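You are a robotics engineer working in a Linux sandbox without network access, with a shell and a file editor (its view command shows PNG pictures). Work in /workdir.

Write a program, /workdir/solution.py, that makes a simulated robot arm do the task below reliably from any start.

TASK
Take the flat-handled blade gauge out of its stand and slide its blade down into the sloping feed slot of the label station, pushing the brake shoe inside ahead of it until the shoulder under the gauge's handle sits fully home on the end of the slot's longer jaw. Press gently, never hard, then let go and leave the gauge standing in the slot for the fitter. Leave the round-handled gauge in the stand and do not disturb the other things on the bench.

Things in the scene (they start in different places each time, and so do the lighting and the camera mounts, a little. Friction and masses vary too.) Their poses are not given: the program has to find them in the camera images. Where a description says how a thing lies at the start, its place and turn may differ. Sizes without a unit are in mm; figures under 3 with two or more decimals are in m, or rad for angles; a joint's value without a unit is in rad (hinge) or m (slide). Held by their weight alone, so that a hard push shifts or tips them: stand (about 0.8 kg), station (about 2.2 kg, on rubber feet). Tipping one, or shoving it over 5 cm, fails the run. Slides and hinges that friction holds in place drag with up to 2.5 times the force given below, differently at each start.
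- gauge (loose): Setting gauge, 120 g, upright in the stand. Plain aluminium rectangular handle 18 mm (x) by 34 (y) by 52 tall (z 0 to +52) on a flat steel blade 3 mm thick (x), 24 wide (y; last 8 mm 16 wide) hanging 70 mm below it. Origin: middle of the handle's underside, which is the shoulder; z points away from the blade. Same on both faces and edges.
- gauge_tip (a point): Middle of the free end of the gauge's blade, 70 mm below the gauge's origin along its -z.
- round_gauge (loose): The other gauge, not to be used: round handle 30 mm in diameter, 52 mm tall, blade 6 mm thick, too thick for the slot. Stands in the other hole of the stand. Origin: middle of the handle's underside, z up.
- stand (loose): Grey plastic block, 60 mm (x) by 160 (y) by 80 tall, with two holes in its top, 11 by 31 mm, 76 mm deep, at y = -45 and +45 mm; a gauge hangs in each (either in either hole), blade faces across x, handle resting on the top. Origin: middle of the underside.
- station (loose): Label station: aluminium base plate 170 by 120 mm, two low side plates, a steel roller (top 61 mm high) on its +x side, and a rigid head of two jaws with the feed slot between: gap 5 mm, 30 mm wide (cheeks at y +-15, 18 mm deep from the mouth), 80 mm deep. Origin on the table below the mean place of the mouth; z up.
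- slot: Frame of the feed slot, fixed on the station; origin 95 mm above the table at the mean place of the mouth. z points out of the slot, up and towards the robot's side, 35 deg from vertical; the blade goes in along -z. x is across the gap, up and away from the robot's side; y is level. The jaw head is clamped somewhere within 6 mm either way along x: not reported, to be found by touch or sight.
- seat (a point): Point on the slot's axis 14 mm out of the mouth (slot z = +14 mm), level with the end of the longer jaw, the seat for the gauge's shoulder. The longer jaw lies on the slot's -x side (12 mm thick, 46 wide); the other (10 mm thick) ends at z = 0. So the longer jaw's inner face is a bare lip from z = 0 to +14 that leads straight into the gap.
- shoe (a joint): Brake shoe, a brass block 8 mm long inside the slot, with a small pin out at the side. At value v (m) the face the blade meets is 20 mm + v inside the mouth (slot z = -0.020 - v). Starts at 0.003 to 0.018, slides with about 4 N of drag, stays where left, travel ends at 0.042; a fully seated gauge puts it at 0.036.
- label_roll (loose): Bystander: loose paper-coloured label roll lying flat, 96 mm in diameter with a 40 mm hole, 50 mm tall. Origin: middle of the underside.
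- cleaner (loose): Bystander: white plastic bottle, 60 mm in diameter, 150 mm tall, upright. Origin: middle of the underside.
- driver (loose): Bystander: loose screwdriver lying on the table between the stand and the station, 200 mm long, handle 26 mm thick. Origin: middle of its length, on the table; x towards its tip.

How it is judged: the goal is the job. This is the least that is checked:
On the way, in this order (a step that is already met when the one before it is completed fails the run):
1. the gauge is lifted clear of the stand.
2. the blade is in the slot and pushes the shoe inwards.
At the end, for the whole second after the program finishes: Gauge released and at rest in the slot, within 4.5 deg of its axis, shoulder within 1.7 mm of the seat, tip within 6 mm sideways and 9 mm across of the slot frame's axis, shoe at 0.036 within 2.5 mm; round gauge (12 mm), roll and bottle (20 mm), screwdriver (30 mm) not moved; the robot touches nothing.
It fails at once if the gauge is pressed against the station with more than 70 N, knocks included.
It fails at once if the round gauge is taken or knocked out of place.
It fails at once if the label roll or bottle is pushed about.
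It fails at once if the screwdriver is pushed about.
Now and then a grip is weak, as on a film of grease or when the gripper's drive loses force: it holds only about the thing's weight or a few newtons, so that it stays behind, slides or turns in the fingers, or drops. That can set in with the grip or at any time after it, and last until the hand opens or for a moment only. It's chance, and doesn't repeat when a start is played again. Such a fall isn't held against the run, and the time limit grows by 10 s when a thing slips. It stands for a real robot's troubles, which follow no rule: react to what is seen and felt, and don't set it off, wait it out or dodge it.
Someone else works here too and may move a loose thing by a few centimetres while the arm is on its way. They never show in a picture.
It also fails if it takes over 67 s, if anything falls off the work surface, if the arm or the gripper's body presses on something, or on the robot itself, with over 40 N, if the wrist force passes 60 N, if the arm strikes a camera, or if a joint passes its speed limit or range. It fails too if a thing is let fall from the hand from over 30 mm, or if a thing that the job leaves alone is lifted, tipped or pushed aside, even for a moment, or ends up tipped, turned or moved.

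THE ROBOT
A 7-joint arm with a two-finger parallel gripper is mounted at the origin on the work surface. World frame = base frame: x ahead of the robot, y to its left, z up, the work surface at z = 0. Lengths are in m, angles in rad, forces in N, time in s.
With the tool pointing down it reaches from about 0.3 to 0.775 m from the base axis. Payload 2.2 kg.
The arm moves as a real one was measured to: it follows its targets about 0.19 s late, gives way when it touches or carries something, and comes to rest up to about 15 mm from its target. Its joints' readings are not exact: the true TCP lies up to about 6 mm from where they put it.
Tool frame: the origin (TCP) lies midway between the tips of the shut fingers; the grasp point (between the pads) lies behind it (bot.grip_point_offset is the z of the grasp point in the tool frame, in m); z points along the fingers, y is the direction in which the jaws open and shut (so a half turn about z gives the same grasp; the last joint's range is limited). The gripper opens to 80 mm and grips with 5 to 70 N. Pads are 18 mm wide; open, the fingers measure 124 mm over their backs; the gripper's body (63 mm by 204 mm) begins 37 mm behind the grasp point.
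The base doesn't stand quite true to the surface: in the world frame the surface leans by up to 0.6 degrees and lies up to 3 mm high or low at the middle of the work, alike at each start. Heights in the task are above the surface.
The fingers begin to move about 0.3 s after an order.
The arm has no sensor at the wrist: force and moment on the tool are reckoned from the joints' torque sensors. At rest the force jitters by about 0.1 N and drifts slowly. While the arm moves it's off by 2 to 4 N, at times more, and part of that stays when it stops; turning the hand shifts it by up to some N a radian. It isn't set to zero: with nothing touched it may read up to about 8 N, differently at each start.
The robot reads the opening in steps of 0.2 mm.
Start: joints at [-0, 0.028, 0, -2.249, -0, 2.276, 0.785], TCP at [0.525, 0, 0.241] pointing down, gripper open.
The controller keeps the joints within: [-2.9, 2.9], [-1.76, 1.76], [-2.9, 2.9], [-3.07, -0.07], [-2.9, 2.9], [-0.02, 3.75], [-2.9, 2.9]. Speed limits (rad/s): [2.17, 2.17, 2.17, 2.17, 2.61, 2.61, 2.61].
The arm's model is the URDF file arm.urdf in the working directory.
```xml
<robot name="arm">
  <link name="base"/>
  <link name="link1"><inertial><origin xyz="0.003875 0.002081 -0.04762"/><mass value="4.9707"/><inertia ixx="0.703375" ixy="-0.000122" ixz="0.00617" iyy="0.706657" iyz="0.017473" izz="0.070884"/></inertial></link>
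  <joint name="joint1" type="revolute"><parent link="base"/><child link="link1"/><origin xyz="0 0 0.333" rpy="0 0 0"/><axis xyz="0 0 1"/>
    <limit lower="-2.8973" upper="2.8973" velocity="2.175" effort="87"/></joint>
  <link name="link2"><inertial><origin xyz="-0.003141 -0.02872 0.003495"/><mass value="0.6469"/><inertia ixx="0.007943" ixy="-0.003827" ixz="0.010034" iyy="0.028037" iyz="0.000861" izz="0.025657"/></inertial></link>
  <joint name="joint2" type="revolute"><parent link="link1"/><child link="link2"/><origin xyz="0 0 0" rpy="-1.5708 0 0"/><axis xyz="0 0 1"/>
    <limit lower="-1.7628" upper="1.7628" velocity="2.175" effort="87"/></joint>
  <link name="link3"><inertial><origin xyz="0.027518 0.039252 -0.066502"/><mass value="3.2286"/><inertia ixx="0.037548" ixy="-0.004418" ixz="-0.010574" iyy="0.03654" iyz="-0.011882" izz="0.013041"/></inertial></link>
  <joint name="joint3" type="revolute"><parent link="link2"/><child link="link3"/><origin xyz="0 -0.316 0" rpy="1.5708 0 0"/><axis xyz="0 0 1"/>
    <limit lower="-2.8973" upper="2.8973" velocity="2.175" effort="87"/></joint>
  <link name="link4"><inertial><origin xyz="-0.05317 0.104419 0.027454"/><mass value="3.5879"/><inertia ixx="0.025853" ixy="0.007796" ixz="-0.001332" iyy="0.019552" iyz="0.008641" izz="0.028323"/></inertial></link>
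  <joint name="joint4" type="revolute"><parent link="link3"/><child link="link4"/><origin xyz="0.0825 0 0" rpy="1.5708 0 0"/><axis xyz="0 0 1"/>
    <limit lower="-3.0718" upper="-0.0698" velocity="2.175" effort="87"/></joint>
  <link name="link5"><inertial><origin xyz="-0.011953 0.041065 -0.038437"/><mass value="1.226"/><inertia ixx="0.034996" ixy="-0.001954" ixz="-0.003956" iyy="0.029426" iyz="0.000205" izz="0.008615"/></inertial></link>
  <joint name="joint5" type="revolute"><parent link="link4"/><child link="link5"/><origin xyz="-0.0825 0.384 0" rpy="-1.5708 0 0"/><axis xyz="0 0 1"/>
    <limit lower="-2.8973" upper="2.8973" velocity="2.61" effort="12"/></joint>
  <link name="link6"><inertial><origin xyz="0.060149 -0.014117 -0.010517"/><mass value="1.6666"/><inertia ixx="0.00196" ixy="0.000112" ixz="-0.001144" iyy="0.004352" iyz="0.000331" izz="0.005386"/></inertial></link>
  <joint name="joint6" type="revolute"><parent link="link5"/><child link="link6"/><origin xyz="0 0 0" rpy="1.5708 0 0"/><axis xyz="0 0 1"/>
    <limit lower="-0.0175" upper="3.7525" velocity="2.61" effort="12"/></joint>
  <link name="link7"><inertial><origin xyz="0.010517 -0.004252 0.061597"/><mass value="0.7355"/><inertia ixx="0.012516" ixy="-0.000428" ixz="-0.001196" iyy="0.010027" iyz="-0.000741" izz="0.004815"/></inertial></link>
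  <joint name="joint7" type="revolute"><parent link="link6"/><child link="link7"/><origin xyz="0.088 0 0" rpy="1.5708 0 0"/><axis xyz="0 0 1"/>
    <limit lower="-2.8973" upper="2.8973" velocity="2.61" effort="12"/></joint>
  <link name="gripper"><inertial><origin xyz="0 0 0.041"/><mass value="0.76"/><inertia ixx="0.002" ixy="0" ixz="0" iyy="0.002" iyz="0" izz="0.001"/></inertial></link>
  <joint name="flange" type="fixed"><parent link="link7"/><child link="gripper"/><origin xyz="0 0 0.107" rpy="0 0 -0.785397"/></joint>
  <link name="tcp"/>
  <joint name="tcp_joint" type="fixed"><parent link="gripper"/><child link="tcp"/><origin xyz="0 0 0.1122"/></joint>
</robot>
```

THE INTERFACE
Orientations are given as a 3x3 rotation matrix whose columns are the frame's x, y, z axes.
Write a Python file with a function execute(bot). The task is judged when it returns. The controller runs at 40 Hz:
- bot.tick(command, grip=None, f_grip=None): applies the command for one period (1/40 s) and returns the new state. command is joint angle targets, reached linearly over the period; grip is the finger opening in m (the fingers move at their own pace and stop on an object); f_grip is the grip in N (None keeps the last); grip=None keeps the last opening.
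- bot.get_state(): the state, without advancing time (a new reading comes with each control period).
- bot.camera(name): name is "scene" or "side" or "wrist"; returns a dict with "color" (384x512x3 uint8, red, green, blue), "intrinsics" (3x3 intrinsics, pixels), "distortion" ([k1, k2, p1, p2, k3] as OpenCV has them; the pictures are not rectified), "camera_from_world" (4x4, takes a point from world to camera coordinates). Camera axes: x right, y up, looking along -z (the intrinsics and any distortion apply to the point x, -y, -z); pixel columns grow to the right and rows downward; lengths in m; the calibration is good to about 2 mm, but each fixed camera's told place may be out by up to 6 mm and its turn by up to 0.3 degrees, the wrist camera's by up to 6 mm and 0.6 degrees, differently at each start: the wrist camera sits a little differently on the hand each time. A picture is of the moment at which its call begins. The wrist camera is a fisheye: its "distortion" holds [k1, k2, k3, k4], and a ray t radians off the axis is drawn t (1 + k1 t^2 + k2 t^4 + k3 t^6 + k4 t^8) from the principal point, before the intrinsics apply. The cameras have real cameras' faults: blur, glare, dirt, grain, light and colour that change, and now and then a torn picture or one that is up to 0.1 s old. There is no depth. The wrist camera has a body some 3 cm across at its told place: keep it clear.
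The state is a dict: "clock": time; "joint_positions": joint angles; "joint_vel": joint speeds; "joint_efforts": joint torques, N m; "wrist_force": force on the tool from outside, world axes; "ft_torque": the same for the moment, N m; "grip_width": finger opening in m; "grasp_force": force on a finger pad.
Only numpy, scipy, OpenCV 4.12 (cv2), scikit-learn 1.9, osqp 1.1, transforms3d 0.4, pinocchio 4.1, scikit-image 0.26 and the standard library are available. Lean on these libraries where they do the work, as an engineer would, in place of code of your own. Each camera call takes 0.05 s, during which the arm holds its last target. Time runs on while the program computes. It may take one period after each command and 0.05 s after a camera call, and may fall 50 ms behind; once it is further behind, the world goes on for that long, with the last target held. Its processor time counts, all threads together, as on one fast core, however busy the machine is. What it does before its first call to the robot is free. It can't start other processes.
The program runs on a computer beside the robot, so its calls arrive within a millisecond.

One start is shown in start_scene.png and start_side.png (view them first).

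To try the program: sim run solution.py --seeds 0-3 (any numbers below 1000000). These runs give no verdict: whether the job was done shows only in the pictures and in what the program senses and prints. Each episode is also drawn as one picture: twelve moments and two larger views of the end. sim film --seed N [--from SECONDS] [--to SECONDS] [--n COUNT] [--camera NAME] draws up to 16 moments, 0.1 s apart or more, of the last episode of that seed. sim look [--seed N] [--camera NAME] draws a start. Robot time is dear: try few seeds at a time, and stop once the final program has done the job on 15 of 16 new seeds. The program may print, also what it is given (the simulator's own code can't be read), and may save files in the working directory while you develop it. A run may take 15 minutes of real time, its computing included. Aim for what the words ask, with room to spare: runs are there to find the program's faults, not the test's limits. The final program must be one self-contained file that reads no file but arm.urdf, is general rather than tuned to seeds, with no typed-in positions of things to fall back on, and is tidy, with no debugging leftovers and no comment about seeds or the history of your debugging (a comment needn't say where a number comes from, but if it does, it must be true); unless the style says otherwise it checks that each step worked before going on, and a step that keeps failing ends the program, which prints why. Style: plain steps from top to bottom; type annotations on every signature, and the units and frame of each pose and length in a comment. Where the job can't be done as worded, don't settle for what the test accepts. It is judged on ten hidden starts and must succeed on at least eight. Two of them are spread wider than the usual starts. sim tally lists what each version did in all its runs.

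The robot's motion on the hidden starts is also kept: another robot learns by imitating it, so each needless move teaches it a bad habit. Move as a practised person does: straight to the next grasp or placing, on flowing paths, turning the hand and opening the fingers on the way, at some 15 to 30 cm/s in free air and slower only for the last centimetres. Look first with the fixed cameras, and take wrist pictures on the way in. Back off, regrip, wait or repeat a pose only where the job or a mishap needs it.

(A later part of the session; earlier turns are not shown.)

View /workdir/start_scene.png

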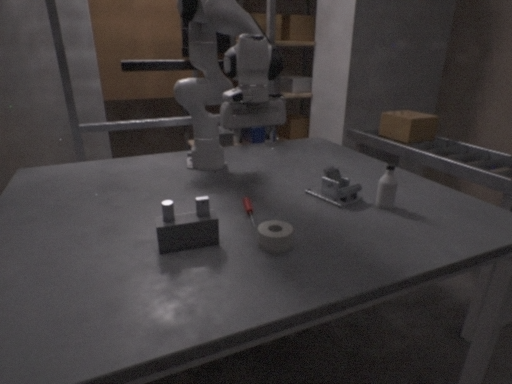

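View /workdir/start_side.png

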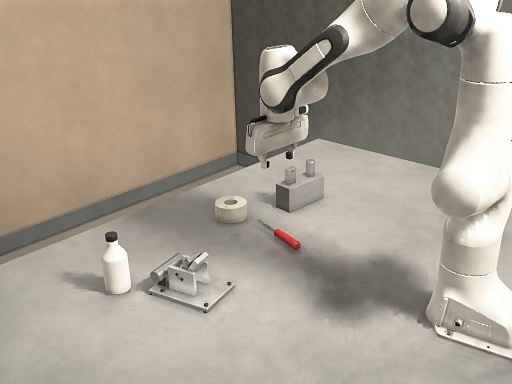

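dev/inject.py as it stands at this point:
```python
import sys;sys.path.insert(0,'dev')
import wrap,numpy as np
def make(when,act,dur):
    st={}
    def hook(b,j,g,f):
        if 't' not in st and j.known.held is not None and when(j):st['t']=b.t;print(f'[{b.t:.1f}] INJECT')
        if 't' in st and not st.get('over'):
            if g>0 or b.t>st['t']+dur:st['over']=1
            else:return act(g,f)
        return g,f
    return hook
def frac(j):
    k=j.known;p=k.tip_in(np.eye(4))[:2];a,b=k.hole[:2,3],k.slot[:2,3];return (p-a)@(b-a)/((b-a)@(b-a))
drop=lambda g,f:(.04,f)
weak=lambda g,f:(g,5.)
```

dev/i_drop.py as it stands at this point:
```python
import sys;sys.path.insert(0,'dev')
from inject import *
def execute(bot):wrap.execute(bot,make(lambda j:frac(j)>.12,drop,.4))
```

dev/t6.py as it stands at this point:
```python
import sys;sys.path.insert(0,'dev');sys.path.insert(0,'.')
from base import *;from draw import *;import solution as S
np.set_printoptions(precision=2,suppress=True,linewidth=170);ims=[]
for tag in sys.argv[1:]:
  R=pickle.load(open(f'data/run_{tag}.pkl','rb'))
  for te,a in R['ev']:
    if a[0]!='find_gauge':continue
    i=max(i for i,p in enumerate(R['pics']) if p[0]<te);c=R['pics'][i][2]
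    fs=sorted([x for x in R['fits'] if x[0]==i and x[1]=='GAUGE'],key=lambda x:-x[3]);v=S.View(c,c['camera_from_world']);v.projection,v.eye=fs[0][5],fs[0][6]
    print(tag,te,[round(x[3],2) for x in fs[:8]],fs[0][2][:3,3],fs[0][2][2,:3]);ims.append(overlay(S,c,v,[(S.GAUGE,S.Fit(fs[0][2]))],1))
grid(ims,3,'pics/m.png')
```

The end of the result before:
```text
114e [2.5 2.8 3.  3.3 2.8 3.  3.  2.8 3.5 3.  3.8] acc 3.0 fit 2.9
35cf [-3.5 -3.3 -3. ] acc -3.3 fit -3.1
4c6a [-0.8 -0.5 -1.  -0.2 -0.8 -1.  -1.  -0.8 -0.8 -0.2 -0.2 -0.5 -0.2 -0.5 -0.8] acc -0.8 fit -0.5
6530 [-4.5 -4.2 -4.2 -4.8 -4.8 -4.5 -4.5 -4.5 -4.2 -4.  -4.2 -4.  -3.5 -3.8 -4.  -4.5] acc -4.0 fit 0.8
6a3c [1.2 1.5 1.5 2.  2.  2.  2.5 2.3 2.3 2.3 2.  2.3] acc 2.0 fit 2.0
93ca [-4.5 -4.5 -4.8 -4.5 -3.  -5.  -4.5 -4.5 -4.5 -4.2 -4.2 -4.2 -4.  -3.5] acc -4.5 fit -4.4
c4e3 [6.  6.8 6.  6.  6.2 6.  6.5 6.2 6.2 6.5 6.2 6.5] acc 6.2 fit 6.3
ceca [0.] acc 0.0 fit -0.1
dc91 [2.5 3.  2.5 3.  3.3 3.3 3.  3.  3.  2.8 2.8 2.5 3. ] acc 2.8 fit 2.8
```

```bash
cd /workdir; cat > dev/i_bias.py <<'E'
import sys;sys.path.insert(0,'dev')
from inject import *
def hook(b,j,g,f):
    if b.t<2:j.known.felt_shift=.005 if j.known.station.frame[1,3]<0 else -.005
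    return g,f
def execute(bot):wrap.execute(bot,hook)
E
sim run dev/i_drop.py --seeds 4-7 | grep -v drawn; sim run dev/i_bias.py --seeds 8-9
```

```text
seed 4: ran (30.36 s, 0.83 s of it while the program computed)
  peaks (forces smoothed over 0.04 s; joint_speed as a share of its limit): {'wrist_N': 19.49, 'joint_speed': 0.46}
  printed:
    [4.8] INJECT
    [5.6] Mishap: the gauge is slipping in the fingers.
    [5.7] Mishap: the gauge left the fingers.
    [7.8] find_gauge bench
    [27.5] push_home shoulder [-0.7  0.5 13.7] rpy [-0.1 -0.1  0.1] slips 0
    [29.0] leave_gauge shoulder [-1.5  0.8 14. ] rpy [ 0.1 -0.3  0.1] slips 0
    [29.0] The gauge stands seated in the slot.
    log 35cf
seed 5: ran (43.4 s, 0.9 s of it while the program computed)
  peaks (forces smoothed over 0.04 s; joint_speed as a share of its limit): {'wrist_N': 13.99, 'joint_speed': 0.46}
  printed:
    [4.5] INJECT
    [5.4] Mishap: the gauge is slipping in the fingers.
    [5.4] Mishap: the gauge left the fingers.
    [7.5] find_gauge bench
    [25.1] Mishap: the way is blocked.
    [28.1] Mishap: the blade does not meet the lip.
    [31.5] Mishap: the blade does not meet the lip.
    [34.8] Mishap: the blade does not meet the lip.
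    [38.2] Mishap: the blade does not meet the lip.
    [41.5] Mishap: the blade does not meet the lip.
    [42.1] Stopped: 8 tries failed, the last because the blade does not meet the lip.
    log 6006
seed 6: ran (32.94 s, 0.89 s of it while the program computed)
  peaks (forces smoothed over 0.04 s; joint_speed as a share of its limit): {'wrist_N': 19.8, 'joint_speed': 0.45}
  printed:
    [2.2] Mishap: the aim has shifted.
    [4.8] INJECT
    [5.6] Mishap: the gauge is slipping in the fingers.
    [5.7] Mishap: the gauge left the fingers.
    [7.6] find_gauge bench
    [24.7] Mishap: the way is blocked.
    [30.1] push_home shoulder [-0.1  1.2 13.6] rpy [-0.4  0.4 -0.1] slips 0
    [31.6] leave_gauge shoulder [-1.3  1.3 14.5] rpy [-0.6  0.2  0.1] slips 0
    [31.6] The gauge stands seated in the slot.
    log 2f02
seed 7: ran (9.16 s, 0.81 s of it while the program computed)
  peaks (forces smoothed over 0.04 s; joint_speed as a share of its limit): {'wrist_N': 3.07, 'joint_speed': 0.45}
  printed:
    [4.0] INJECT
    [4.7] Mishap: the gauge is slipping in the fingers.
    [5.0] Mishap: the gauge left the fingers.
    [6.8] find_gauge bench
    [7.9] Stopped: the gauge has fallen where the hand cannot take it.
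    log ceca
4 run
seed 8: ran (15.97 s, 0.38 s of it while the program computed)
  peaks (forces smoothed over 0.04 s; joint_speed as a share of its limit): {'wrist_N': 17.92, 'joint_speed': 0.45}; upsets: ['station was moved 16 mm at 6.6 s']
  printed:
    [6.7] Mishap: the aim has shifted.
    [8.1] Mishap: the way is blocked.
    [13.1] push_home shoulder [-0.6  0.4 13.8] rpy [-0.1  0.4  0.2] slips 0
    [14.6] leave_gauge shoulder [-1.2  0.2 13.6] rpy [-0.1 -0.1  0. ] slips 0
    [14.6] The gauge stands seated in the slot.
    log 4c6a
seed 9: ran (23.93 s, 0.36 s of it while the program computed)
  peaks (forces smoothed over 0.04 s; joint_speed as a share of its limit): {'wrist_N': 18.79, 'joint_speed': 0.38}; upsets: ['station was moved 22 mm at 5.6 s']
  printed:
    [5.9] Mishap: the aim has shifted.
    [8.1] Mishap: the way is blocked.
    [11.2] Mishap: the blade does not meet the lip.
    [14.6] Mishap: the blade does not meet the lip.
    [21.1] push_home shoulder [-1.2 -0.7 14. ] rpy [-0.   0.2 -0.2] slips 0
    [22.6] leave_gauge shoulder [-1.2 -0.6 13.8] rpy [ 0.3  0.3 -0.1] slips 0
    [22.6] The gauge stands seated in the slot.
    log 6530
seed 8 drawn, picture: /workdir/pics/film_40_8.png
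seed 9 drawn, picture: /workdir/pics/film_40_9.png
2 run
```

```bash
cd /workdir; python3 dev/show.py 6530 5 19 | cut -c1-20,120-250 | head -14; cp pics/p.png pics/p2.png;  python3 dev/show.py 6006 7 29 | cut -c1-230
```

View /workdir/pics/p2.png

View /workdir/pics/m.png

```text
5.25 | GAUGE 0.62 [ EAR 0.58 [ 486.5 -246.8   -4.6] [-1.1 -0.4 13.3] h-4.5
5.55 | GAUGE 0.60 [ EAR 0.58 [ 486.9 -246.7   -4.9] [-1.  -0.6 13.2] h-4.7
5.85 | GAUGE 0.52 [ EAR 0.57 [ 468.2 -258.3   -4. ] [-0.8 -0.6 13.4] h-4.6
6.17 | GAUGE 0.49 [ EAR 0.57 [ 468.2 -258.3   -4.1] [-0.6 -0.6 13.5] h-4.6
6.47 | GAUGE 0.54 [ EAR 0.55 [ 467.7 -258.4   -5. ] [-0.7 -0.6 13.4] h-4.6
6.78 | GAUGE 0.58 [ EAR 0.51 [ 467.5 -257.6   -5. ] [-0.7 -0.7 13.3] h-4.8
7.08 | GAUGE 0.60 [ EAR 0.55 [ 467.8 -257.2   -4.8] [-0.7 -0.6 13.4] h-4.5
7.38 | GAUGE 0.58 [ EAR 0.57 [ 467.9 -257.3   -4.7] [-0.9 -0.9 13.4] h-4.4
7.67 | GAUGE 0.57 [ EAR 0.55 [ 467.9 -257.2   -4.8] [-0.9 -0.7 13.3] h-4.5
7.97 | GAUGE 0.54 [ EAR 0.51 [ 468.1 -257.1   -4.2] [-0.8 -0.7 13.5] h-4.4
8.47 | GAUGE 0.58 [ EAR 0.52 [ 468.  -257.2   -4.6] [-0.7 -0.7 13.4] h-4.5
11.45 | GAUGE 0.57 [NEAR 0.54 [ 467.7 -256.9   -5. ] [-0.9 -0.6 13.3] h-4.6
11.75 | GAUGE 0.65 [NEAR 0.58 [ 467.5 -256.4   -4.5] [-0.9 -0.6 13.3] h-4.9
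14.90 | GAUGE 0.58 [NEAR 0.47 [ 467.8 -256.8   -4.5] [-1.1 -0.6 13.2] h-4.8
7.29 | STATION_NEAR 0.57 [ 575.6 -240.2   -1. ] [-0.1 -0.8 -6.5] h-6.0| STANDS_EMPTIED[-1] 0.61 [654.9 183.4   0.8] [ -0.6  -0.8 -16.2] 
8.15 | GAUGE 0.71 [489.9  65.6   7.4] [ 118.2  -85.2 -124.8] in tool [ -42.    91.7 -253.4] [ 118.8  -85.2 -125.3]
8.45 | GAUGE 0.67 [491.1  67.8   8. ] [ 131.6  -84.7 -137.8] in tool [ -24.7   56.7 -224. ] [ 143.2  -86.4 -146.9]
8.75 | GAUGE 0.63 [493.   71.3   8.4] [ 140.1  -84.3 -145.7] in tool [  11.1    7.5 -179.5] [ 177.9  -87.9 -177.9]
9.05 | GAUGE 0.67 [493.9  72.7   9.2] [ 147.1  -84.3 -152.8] in tool [  20.6   -5.2 -148.6] [-144.1  -88.6  144.8]
9.35 | GAUGE 0.66 [493.7  73.6   9.7] [ 144.5  -85.  -150.3] in tool [  20.5   -1.  -117. ] [-109.8  -89.1  110.1]
9.65 | GAUGE 0.68 [493.6  74.4   9.8] [ 144.6  -85.5 -150.2] in tool [ 21.5  -0.2 -87.6] [-65.3 -89.   65.6]
9.95 | GAUGE 0.68 [493.3  75.   10.2] [ 146.   -86.2 -151.4] in tool [ 22.5   0.1 -57.5] [-45.7 -88.6  46.1]
10.25 | GAUGE 0.64 [493.5  75.4  10.2] [ 137.8  -87.8 -143.3] in tool [ 25.   -0.6 -29.8] [-29.2 -87.6  29.2]
15.43 | GAUGE 0.43 [524.1 127.3  16.8] [ 67.5 -87.3 -22.6] in tool [31.3 -2.1 -3.5] [ 69.2 -87.4 -69.4]
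15.72 | GAUGE 0.57 [523.1 125.3  11.3] [144.  -86.  -99.2] in tool [ 29.1  -1.3 -53.5] [ 129.5  -86.9 -129.5]
16.02 | GAUGE 0.56 [523.3 125.9  10.4] [-163.   -86.5 -151.8] in tool [ 24.9  -2.4 -59.5] [-16.9 -85.   17.6]
16.32 | GAUGE 0.57 [523.4 126.1  10. ] [-161.3  -85.8 -153.5] in tool [ 18.3  -1.7 -58.8] [-12.4 -80.7  13.3]
16.62 | GAUGE 0.64 [524.  126.4   9.4] [-155.8  -85.4 -159. ] in tool [ 15.8  -1.7 -58.9] [-10.6 -77.2  11.5]
16.93 | GAUGE 0.65 [524.6 126.5   9.1] [-154.1  -85.6 -160.8] in tool [ 13.   -1.9 -60.1] [ -7.7 -74.    8.4]
17.23 | GAUGE 0.66 [525.2 126.4   9.3] [-156.9  -85.3 -158.1] in tool [ 10.9  -2.2 -59.1] [ -5.9 -71.5   6.3]
17.52 | GAUGE 0.69 [525.4 126.1   9.4] [-167.4  -85.8 -147.6] in tool [  8.1  -2.5 -58.2] [ -2.2 -68.4   2.2]
17.82 | GAUGE 0.67 [525.8 125.7   9. ] [-147.9  -84.8 -167.1] in tool [  5.1  -2.3 -57.9] [ -5.1 -65.    5.4]
18.12 | GAUGE 0.67 [525.4 125.4   9.3] [-142.1  -84.9 -173. ] in tool [  0.9  -1.4 -56.1] [ -4.3 -59.7   4.7]
18.43 | GAUGE 0.62 [525.  125.6   9.1] [-138.9  -85.3 -176.3] in tool [ -4.1   0.4 -53.4] [ -2.1 -52.    2. ]
18.73 | GAUGE 0.52 [524.  126.4   9.6] [-165.5  -88.  -150.4] in tool [ -4.2   3.8 -46.6] [  1.3 -41.7  -3.4]
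19.40 | GAUGE 0.33 [526.8 124.4  10.5] [-161.4  -87.8 -154.4] in tool [ 22.   -0.4 -23.4] [  0.1 -43.2   0. ]
19.70 | GAUGE 0.34 [524.2 125.8   7.1] [ -6.1 -85.4  50.6] in tool [ 17.4  -0.5 -28.9] [  0.3 -36.7   0. ]
20.00 | GAUGE 0.34 [523.3 127.9  61.5] [-11.5 -88.7  56.1] in tool [ 18.3  -0.5 -28.5] [  0.2 -40.2   0. ]
20.30 | GAUGE 0.34 [522.9 126.7 131.2] [-162.8  -88.1 -152.7] in tool [ 22.3  -0.4 -24.2] [  0.3 -43.1   0.1]
20.60 | GAUGE 0.35 [523.3 125.6 182.9] [-167.8  -88.1 -147.8] in tool [ 22.3  -0.4 -24.4] [  0.3 -43.3   0.1]
20.90 | GAUGE 0.33 [525.2  98.2 186.2] [ -4.3 -83.7  44.7] in tool [ 18.9  -0.6 -31. ] [  0.4 -39.7   0.2]
21.20 | GAUGE 0.32 [526.  59. 186.] [ -1.8 -77.6  36.8] in tool [ 19.1  -0.6 -30.7] [  0.4 -39.4   0.2]
21.50 | GAUGE 0.33 [524.7  31.1 187. ] [ -1.2 -73.2  32.3] in tool [ 19.   -0.4 -30.8] [  0.6 -39.5   0.2]
21.80 | GAUGE 0.35 [523.7   4.4 187.2] [ -0.8 -69.   28.3] in tool [ 19.   -0.4 -30.7] [  0.6 -39.4   0.2]
22.10 | GAUGE 0.35 [522.5 -20.7 187.1] [ -0.2 -65.1  24.2] in tool [ 19.1  -0.2 -30.8] [  0.7 -39.4   0.2]| STATION_NEAR 0.45 [ 578.6 -235.5   -0.3] [-0.7 -0.8 -6.7] h-5.9
22.40 | GAUGE 0.34 [520.5 -49.9 187.5] [ -0.1 -60.5  20.1] in tool [ 19.3  -0.2 -30.6] [  0.9 -39.3   0.2]| STATION_NEAR 0.50 [ 577.2 -236.6   -2.1] [-0.9 -0.9 -6.9] h-5.8
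22.70 | GAUGE 0.32 [518.7 -90.4 189.8] [ -0.2 -54.5  14.2] in tool [ 19.5  -0.2 -30.3] [  0.9 -39.1   0.2]| STATION_NEAR 0.47 [ 574.9 -238.9   -5.1] [-1.1 -0.6 -7. ] h-5.6
23.00 | GAUGE 0.31 [ 514.8 -146.1  192. ] [ -0.5 -46.6   6. ] in tool [ 19.7  -0.2 -30.1] [  1.  -38.9   0.3]| STATION_NEAR 0.45 [ 571.  -239.5   -5.8] [-1.  -0.6 -7.3] h-5.7
23.30 | GAUGE 0.30 [ 507.8 -202.8  193.2] [ -0.9 -38.4  -2.6] in tool [ 19.8  -0.1 -29.7] [  1.  -38.5   0.3]| STATION_NEAR 0.42 [ 567.9 -238.6   -4.1] [-0.7 -0.5 -7.4] h-5.7
23.60 | GAUGE 0.30 [ 505.4 -229.   184.5] [ -0.9 -34.9  -6.6] in tool [ 19.9  -0.1 -30. ] [  1.  -38.4   0.3]| STATION_NEAR 0.54 [ 567.8 -236.5   -3.8] [-0.6 -0.6 -6.8] h-5.5
23.90 | GAUGE 0.31 [ 513.4 -227.9  171.4] [ -0.7 -35.6  -6.6] in tool [ 19.9  -0.1 -30.1] [  1.  -38.4   0.3]| STATION_NEAR 0.54 [ 568.  -236.3   -4.1] [-0.4 -0.7 -6.6] h-5.3
24.20 | GAUGE 0.30 [ 517.8 -228.8  164.2] [ -0.5 -35.8  -6.4] in tool [ 19.8  -0.2 -30.4] [  1.  -38.4   0.4]| STATION_NEAR 0.52 [ 568.3 -236.2   -3.5] [-0.5 -0.8 -6.5] h-5.0
24.50 | GAUGE 0.29 [ 521.5 -229.9  156.2] [ -0.4 -35.7  -6.2] in tool [ 19.7  -0.2 -30.5] [  1.  -38.4   0.4]| STATION_NEAR 0.50 [ 568.5 -236.1   -3.3] [-0.5 -1.  -6.5] h-4.9
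24.80 | GAUGE 0.29 [ 523.1 -230.3  149.5] [ -0.7 -35.9  -6.1] in tool [ 19.8  -0.2 -30.4] [  1.  -38.5   0.5]| STATION_NEAR 0.52 [ 568.5 -236.2   -3.7] [-0.5 -1.  -6.6] h-4.7
25.48 | GAUGE 0.29 [ 522.6 -228.   150.9] [ -0.7 -35.8  -6. ] in tool [ 19.8  -0.2 -30.3] [  1.  -38.5   0.5]| STATION_NEAR 0.50 [ 568.5 -235.8   -2.5] [-0.6 -1.2 -6.4] h-4.8
28.43 | GAUGE 0.30 [ 510.4 -227.6  150. ] [ -0.9 -36.6  -5.8] in tool [ 19.8  -0.2 -29.9] [  1.  -38.7   0.5]| STATION_NEAR 0.56 [ 568.8 -235.8   -3.1] [-0.5 -1.3 -6.7] h-4.6
28.73 | GAUGE 0.29 [ 499.5 -227.   163.5] [ -0.9 -36.1  -5.8] in tool [ 19.8  -0.1 -29.8] [  0.9 -38.5   0.6]| STATION_NEAR 0.57 [ 568.8 -235.6   -3.4] [-0.4 -1.  -6.9] h-5.0
```

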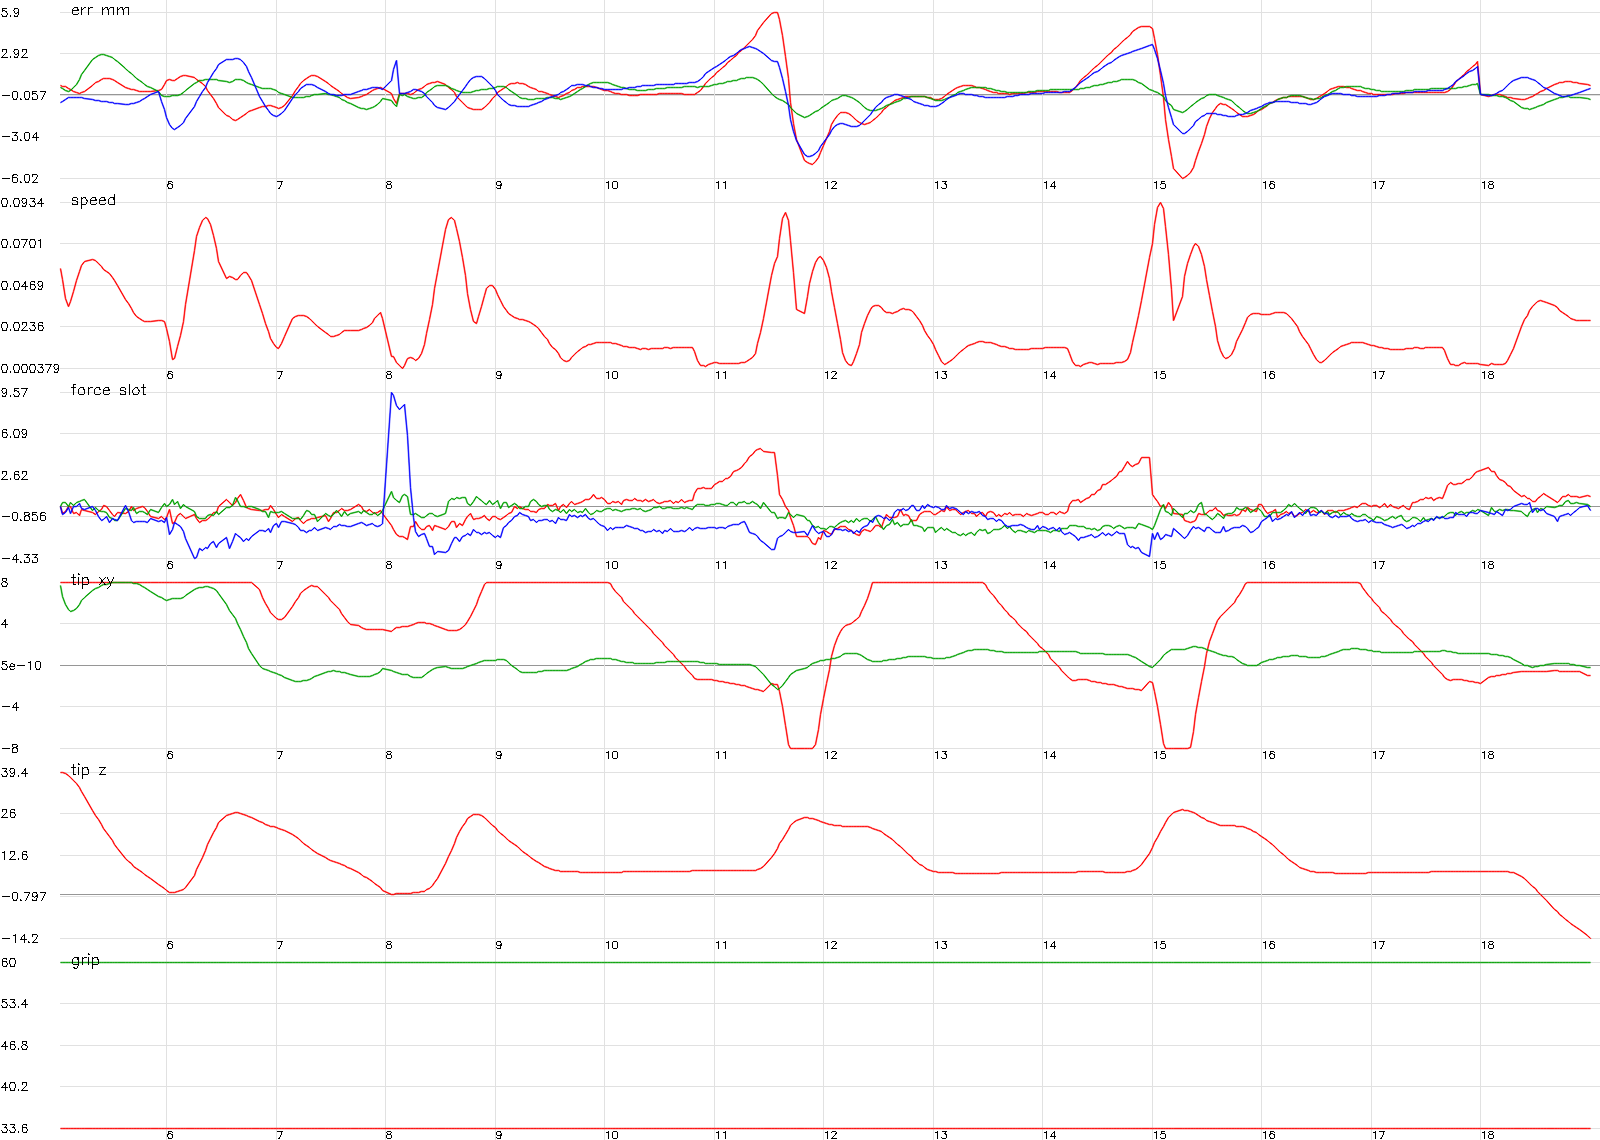

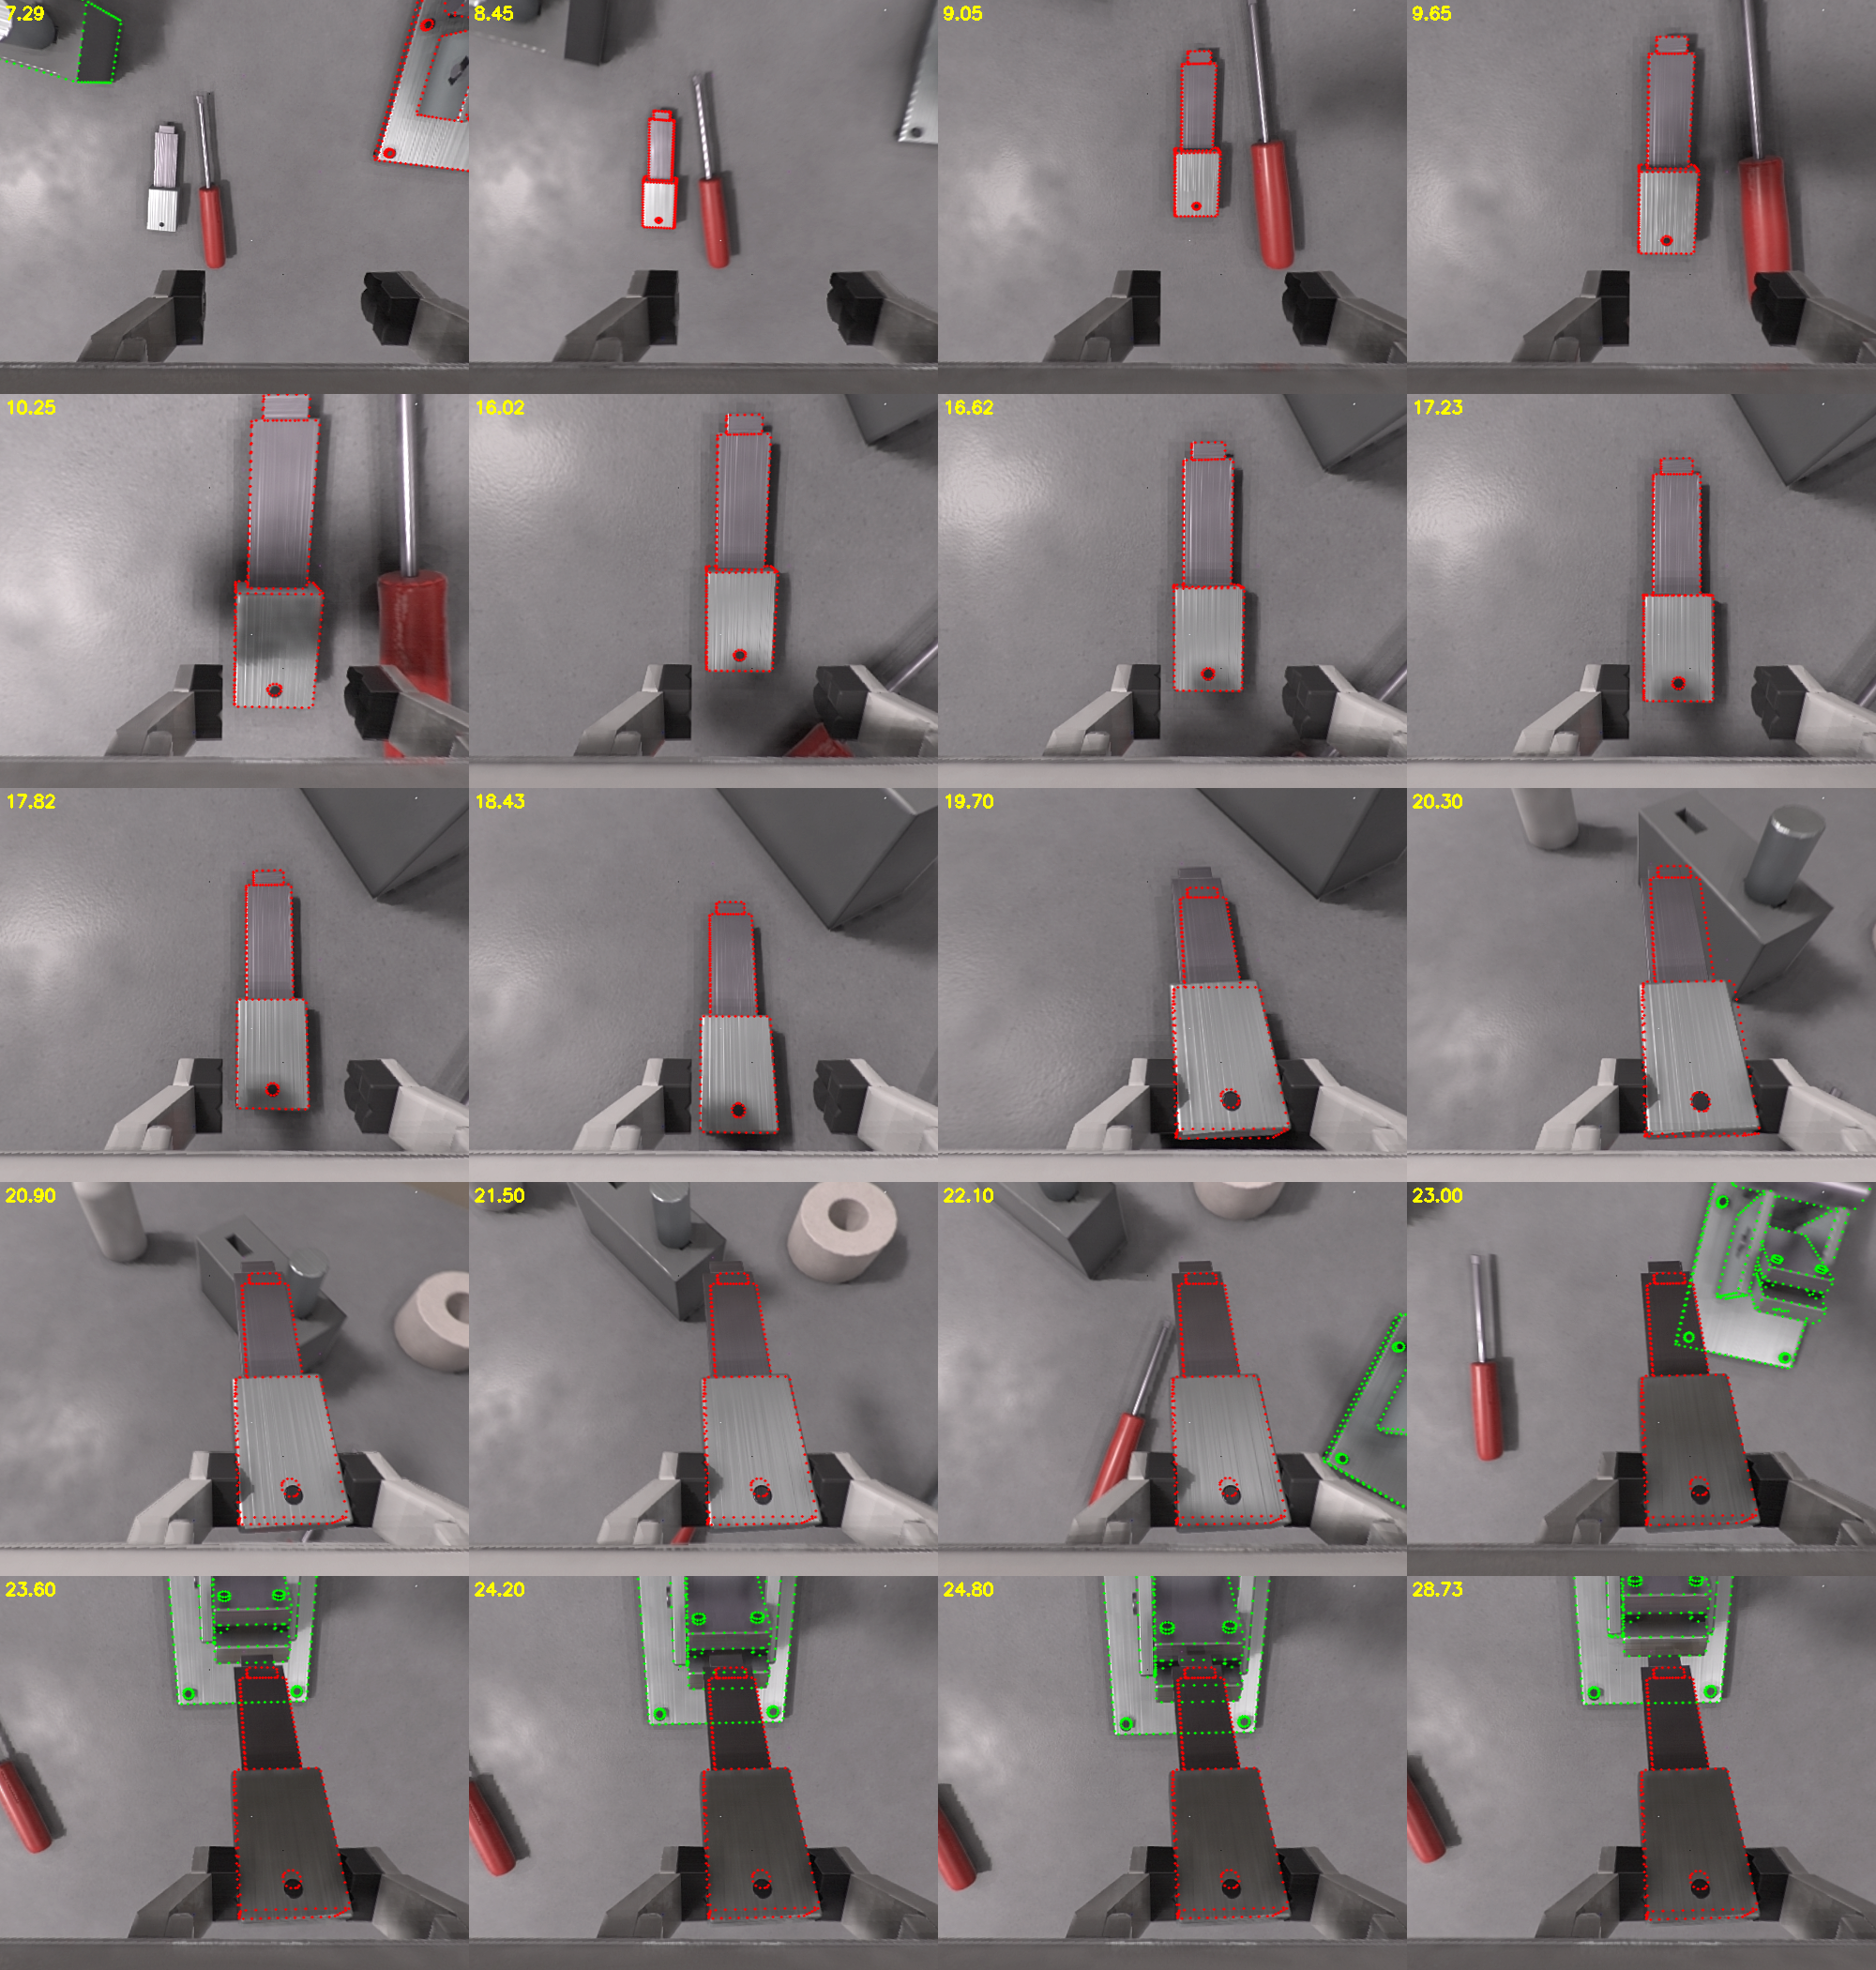

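```bash
cd /workdir; python3 dev/t6.py ceca 2f02 35cf; cp pics/m.png pics/z.png; python3 dev/show.py 2f02 0 4.5 | cut -c1-230; python3 dev/show.py 2f02 17 25 | cut -c1-130 | awk 'NR%3==0';python3 dev/show.py 2f02 0 4.5 >/dev/null
```

View /workdir/pics/z.png

View /workdir/pics/m.png

```text
ceca 6.7583 [0.66, 0.44, 0.36, 0.33, 0.29, 0.22, 0.21, 0.17] [ 0.32 -0.03  0.01] [ 1.   -0.08  0.02]
2f02 7.5583 [0.61, 0.47, 0.42, 0.37, 0.37, 0.37, 0.28, 0.24] [ 0.39 -0.06  0.01] [ 1.    0.04 -0.01]
35cf 7.8417 [0.63, 0.33, 0.33, 0.21, 0.21, 0.19, 0.17, 0.14] [ 0.5  -0.09  0.01] [ 1.    0.05 -0.  ]
0.20 | BOTTLE 0.43 [701.  384.1   0. ] [ 0.  -0.   0.2] 
0.61 | STANDS_NEAR[1] 0.60 [ 574.6 -252.8    0.4] [-0.3 -0.4 -5.3] | GAUGE 0.00 [ 568.8 -297.    80.4] [-0.2 -0.1 -5.9] in tool [  44.8 -297.  -159.3] [-0.2 -0.3 -5.9]
0.91 | STANDS_NEAR[-1] 0.60 [ 573.3 -254.     0.7] [-0.6 -0.1 -5.2] | GAUGE 0.00 [ 569.1 -298.    81.2] [-0.6 -0.1 -5.2] in tool [  52.5 -272.  -147.8] [-0.5 -2.3 -4.4]
1.21 | STANDS_NEAR[-1] 0.43 [ 570.5 -252.6    1.5] [-0.5 -0.2 -5.1] | GAUGE 0.00 [ 566.4 -296.6   81.9] [-0.5 -0.2 -5.1] in tool [  49.4 -190.7 -128. ] [-0.2 -6.6 -3. ]
1.51 | STANDS_NEAR[-1] 0.24 [ 568.7 -253.8   -0.5] [-0.5 -0.8 -6. ] | GAUGE 0.29 [ 563.4 -296.3   81.9] [-0.6 -0.3 -6.9] in tool [  43.4 -122.8 -115. ] [  0.4 -10.7  -3.7]
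1.81 | STANDS_NEAR[-1] 0.13 [ 567.8 -252.7    0.8] [-0.7  0.1 -5.1] | GAUGE 0.12 [ 566.4 -296.    81.9] [-0.6 -0.2 -5.8] in tool [ 39.7 -48.1 -98.6] [  0.2 -14.9  -1.1]
2.11 | STANDS_NEAR[-1] 0.46 [ 560.9 -251.7    0.7] [-0.5 -0.1 -4.7] | GAUGE 0.58 [ 557.4 -296.    80.9] [-0.5 -0.1 -4.7] in tool [ 22.6  -0.5 -82. ] [ -0.7 -17.9   2.1]
2.41 | STANDS_NEAR[-1] 0.41 [ 561.4 -251.6    0.9] [-0.5  0.  -4.6] | GAUGE 0.57 [ 557.9 -295.9   80.9] [-0.5 -0.  -3.9] in tool [ 19.3  -1.5 -67.3] [ -0.9 -18.1   2.3]
2.71 | STANDS_NEAR[-1] 0.42 [ 561.5 -251.     0.6] [-0.3 -0.1 -4.5] | GAUGE 0.49 [ 558.2 -295.3   80.9] [-0.4 -0.2 -2.9] in tool [ 20.5  -0.9 -52.2] [ -0.5 -18.    2. ]
3.43 | GAUGE 0.53 [ 557.6 -294.6   80.5] [-0.2 -0.4 -3. ] in tool [  9.3  -0.3 -18.2] [  0.1 -18.2  -0.1]
3.73 | GAUGE 0.61 [ 557.8 -294.8   86.2] [-0.1  0.1 -3.2] in tool [  8.9  -0.2 -18.4] [  0.2 -17.8  -0.1]
4.03 | GAUGE 0.60 [ 560.2 -296.9  142.1] [-0.1 -0.2 -3.1] in tool [  9.1  -0.1 -18.3] [  0.4 -18.1  -0.2]
4.33 | GAUGE 0.65 [ 558.1 -295.3  202.1] [ 0.1 -0.5 -3.2] in tool [  9.1  -0.2 -18.4] [  0.4 -18.3  -0.2]
17.86 | GAUGE 0.67 [ 446.  -151.5    7.7] [-103.2  -87.2  147.8] in tool [-12.1   3.1 -44.5] [ -1.  -45.9   0.3]
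19.01 | GAUGE 0.58 [ 445.5 -149.7   12.6] [-112.8  -87.2  157.2] in tool [ 15.2  -0.5 -15.7] [ -0.2 -44.4  -0.1]
19.91 | GAUGE 0.47 [ 445.3 -150.7  184.5] [-128.2  -86.9  172.5] in tool [ 15.2  -0.6 -15.9] [ -0.  -45.   -0.2]| STATION_NEAR 0.4
20.81 | GAUGE 0.49 [431.  -38.8 196.4] [ -9.6 -76.3  41.8] in tool [ 15.6  -0.5 -15.2] [  0.1 -44.5  -0.2]| STATION_NEAR 0.42 [452
21.71 | GAUGE 0.56 [423.4  24.3 195.6] [ -5.8 -68.2  31.2] in tool [ 15.6  -0.5 -15.3] [  0.1 -44.5  -0.3]| STATION_NEAR 0.48 [455
22.61 | GAUGE 0.65 [413.9  96.7 195.2] [ -3.4 -58.8  20.7] in tool [ 15.7  -0.5 -15.2] [  0.1 -44.3  -0.3]| STATION_NEAR 0.54 [457
23.51 | GAUGE 0.61 [393.3 263.9 197.7] [ -0.1 -37.5  -0.3] in tool [ 16.   -0.5 -14.9] [  0.2 -43.9  -0.4]| STATION_NEAR 0.39 [465
24.41 | GAUGE 0.65 [410.4 281.6 169. ] [ -0.4 -37.4  -2.4] in tool [ 15.7  -0.5 -15.3] [  0.1 -44.3  -0.6]| STATION_NEAR 0.60 [468
```

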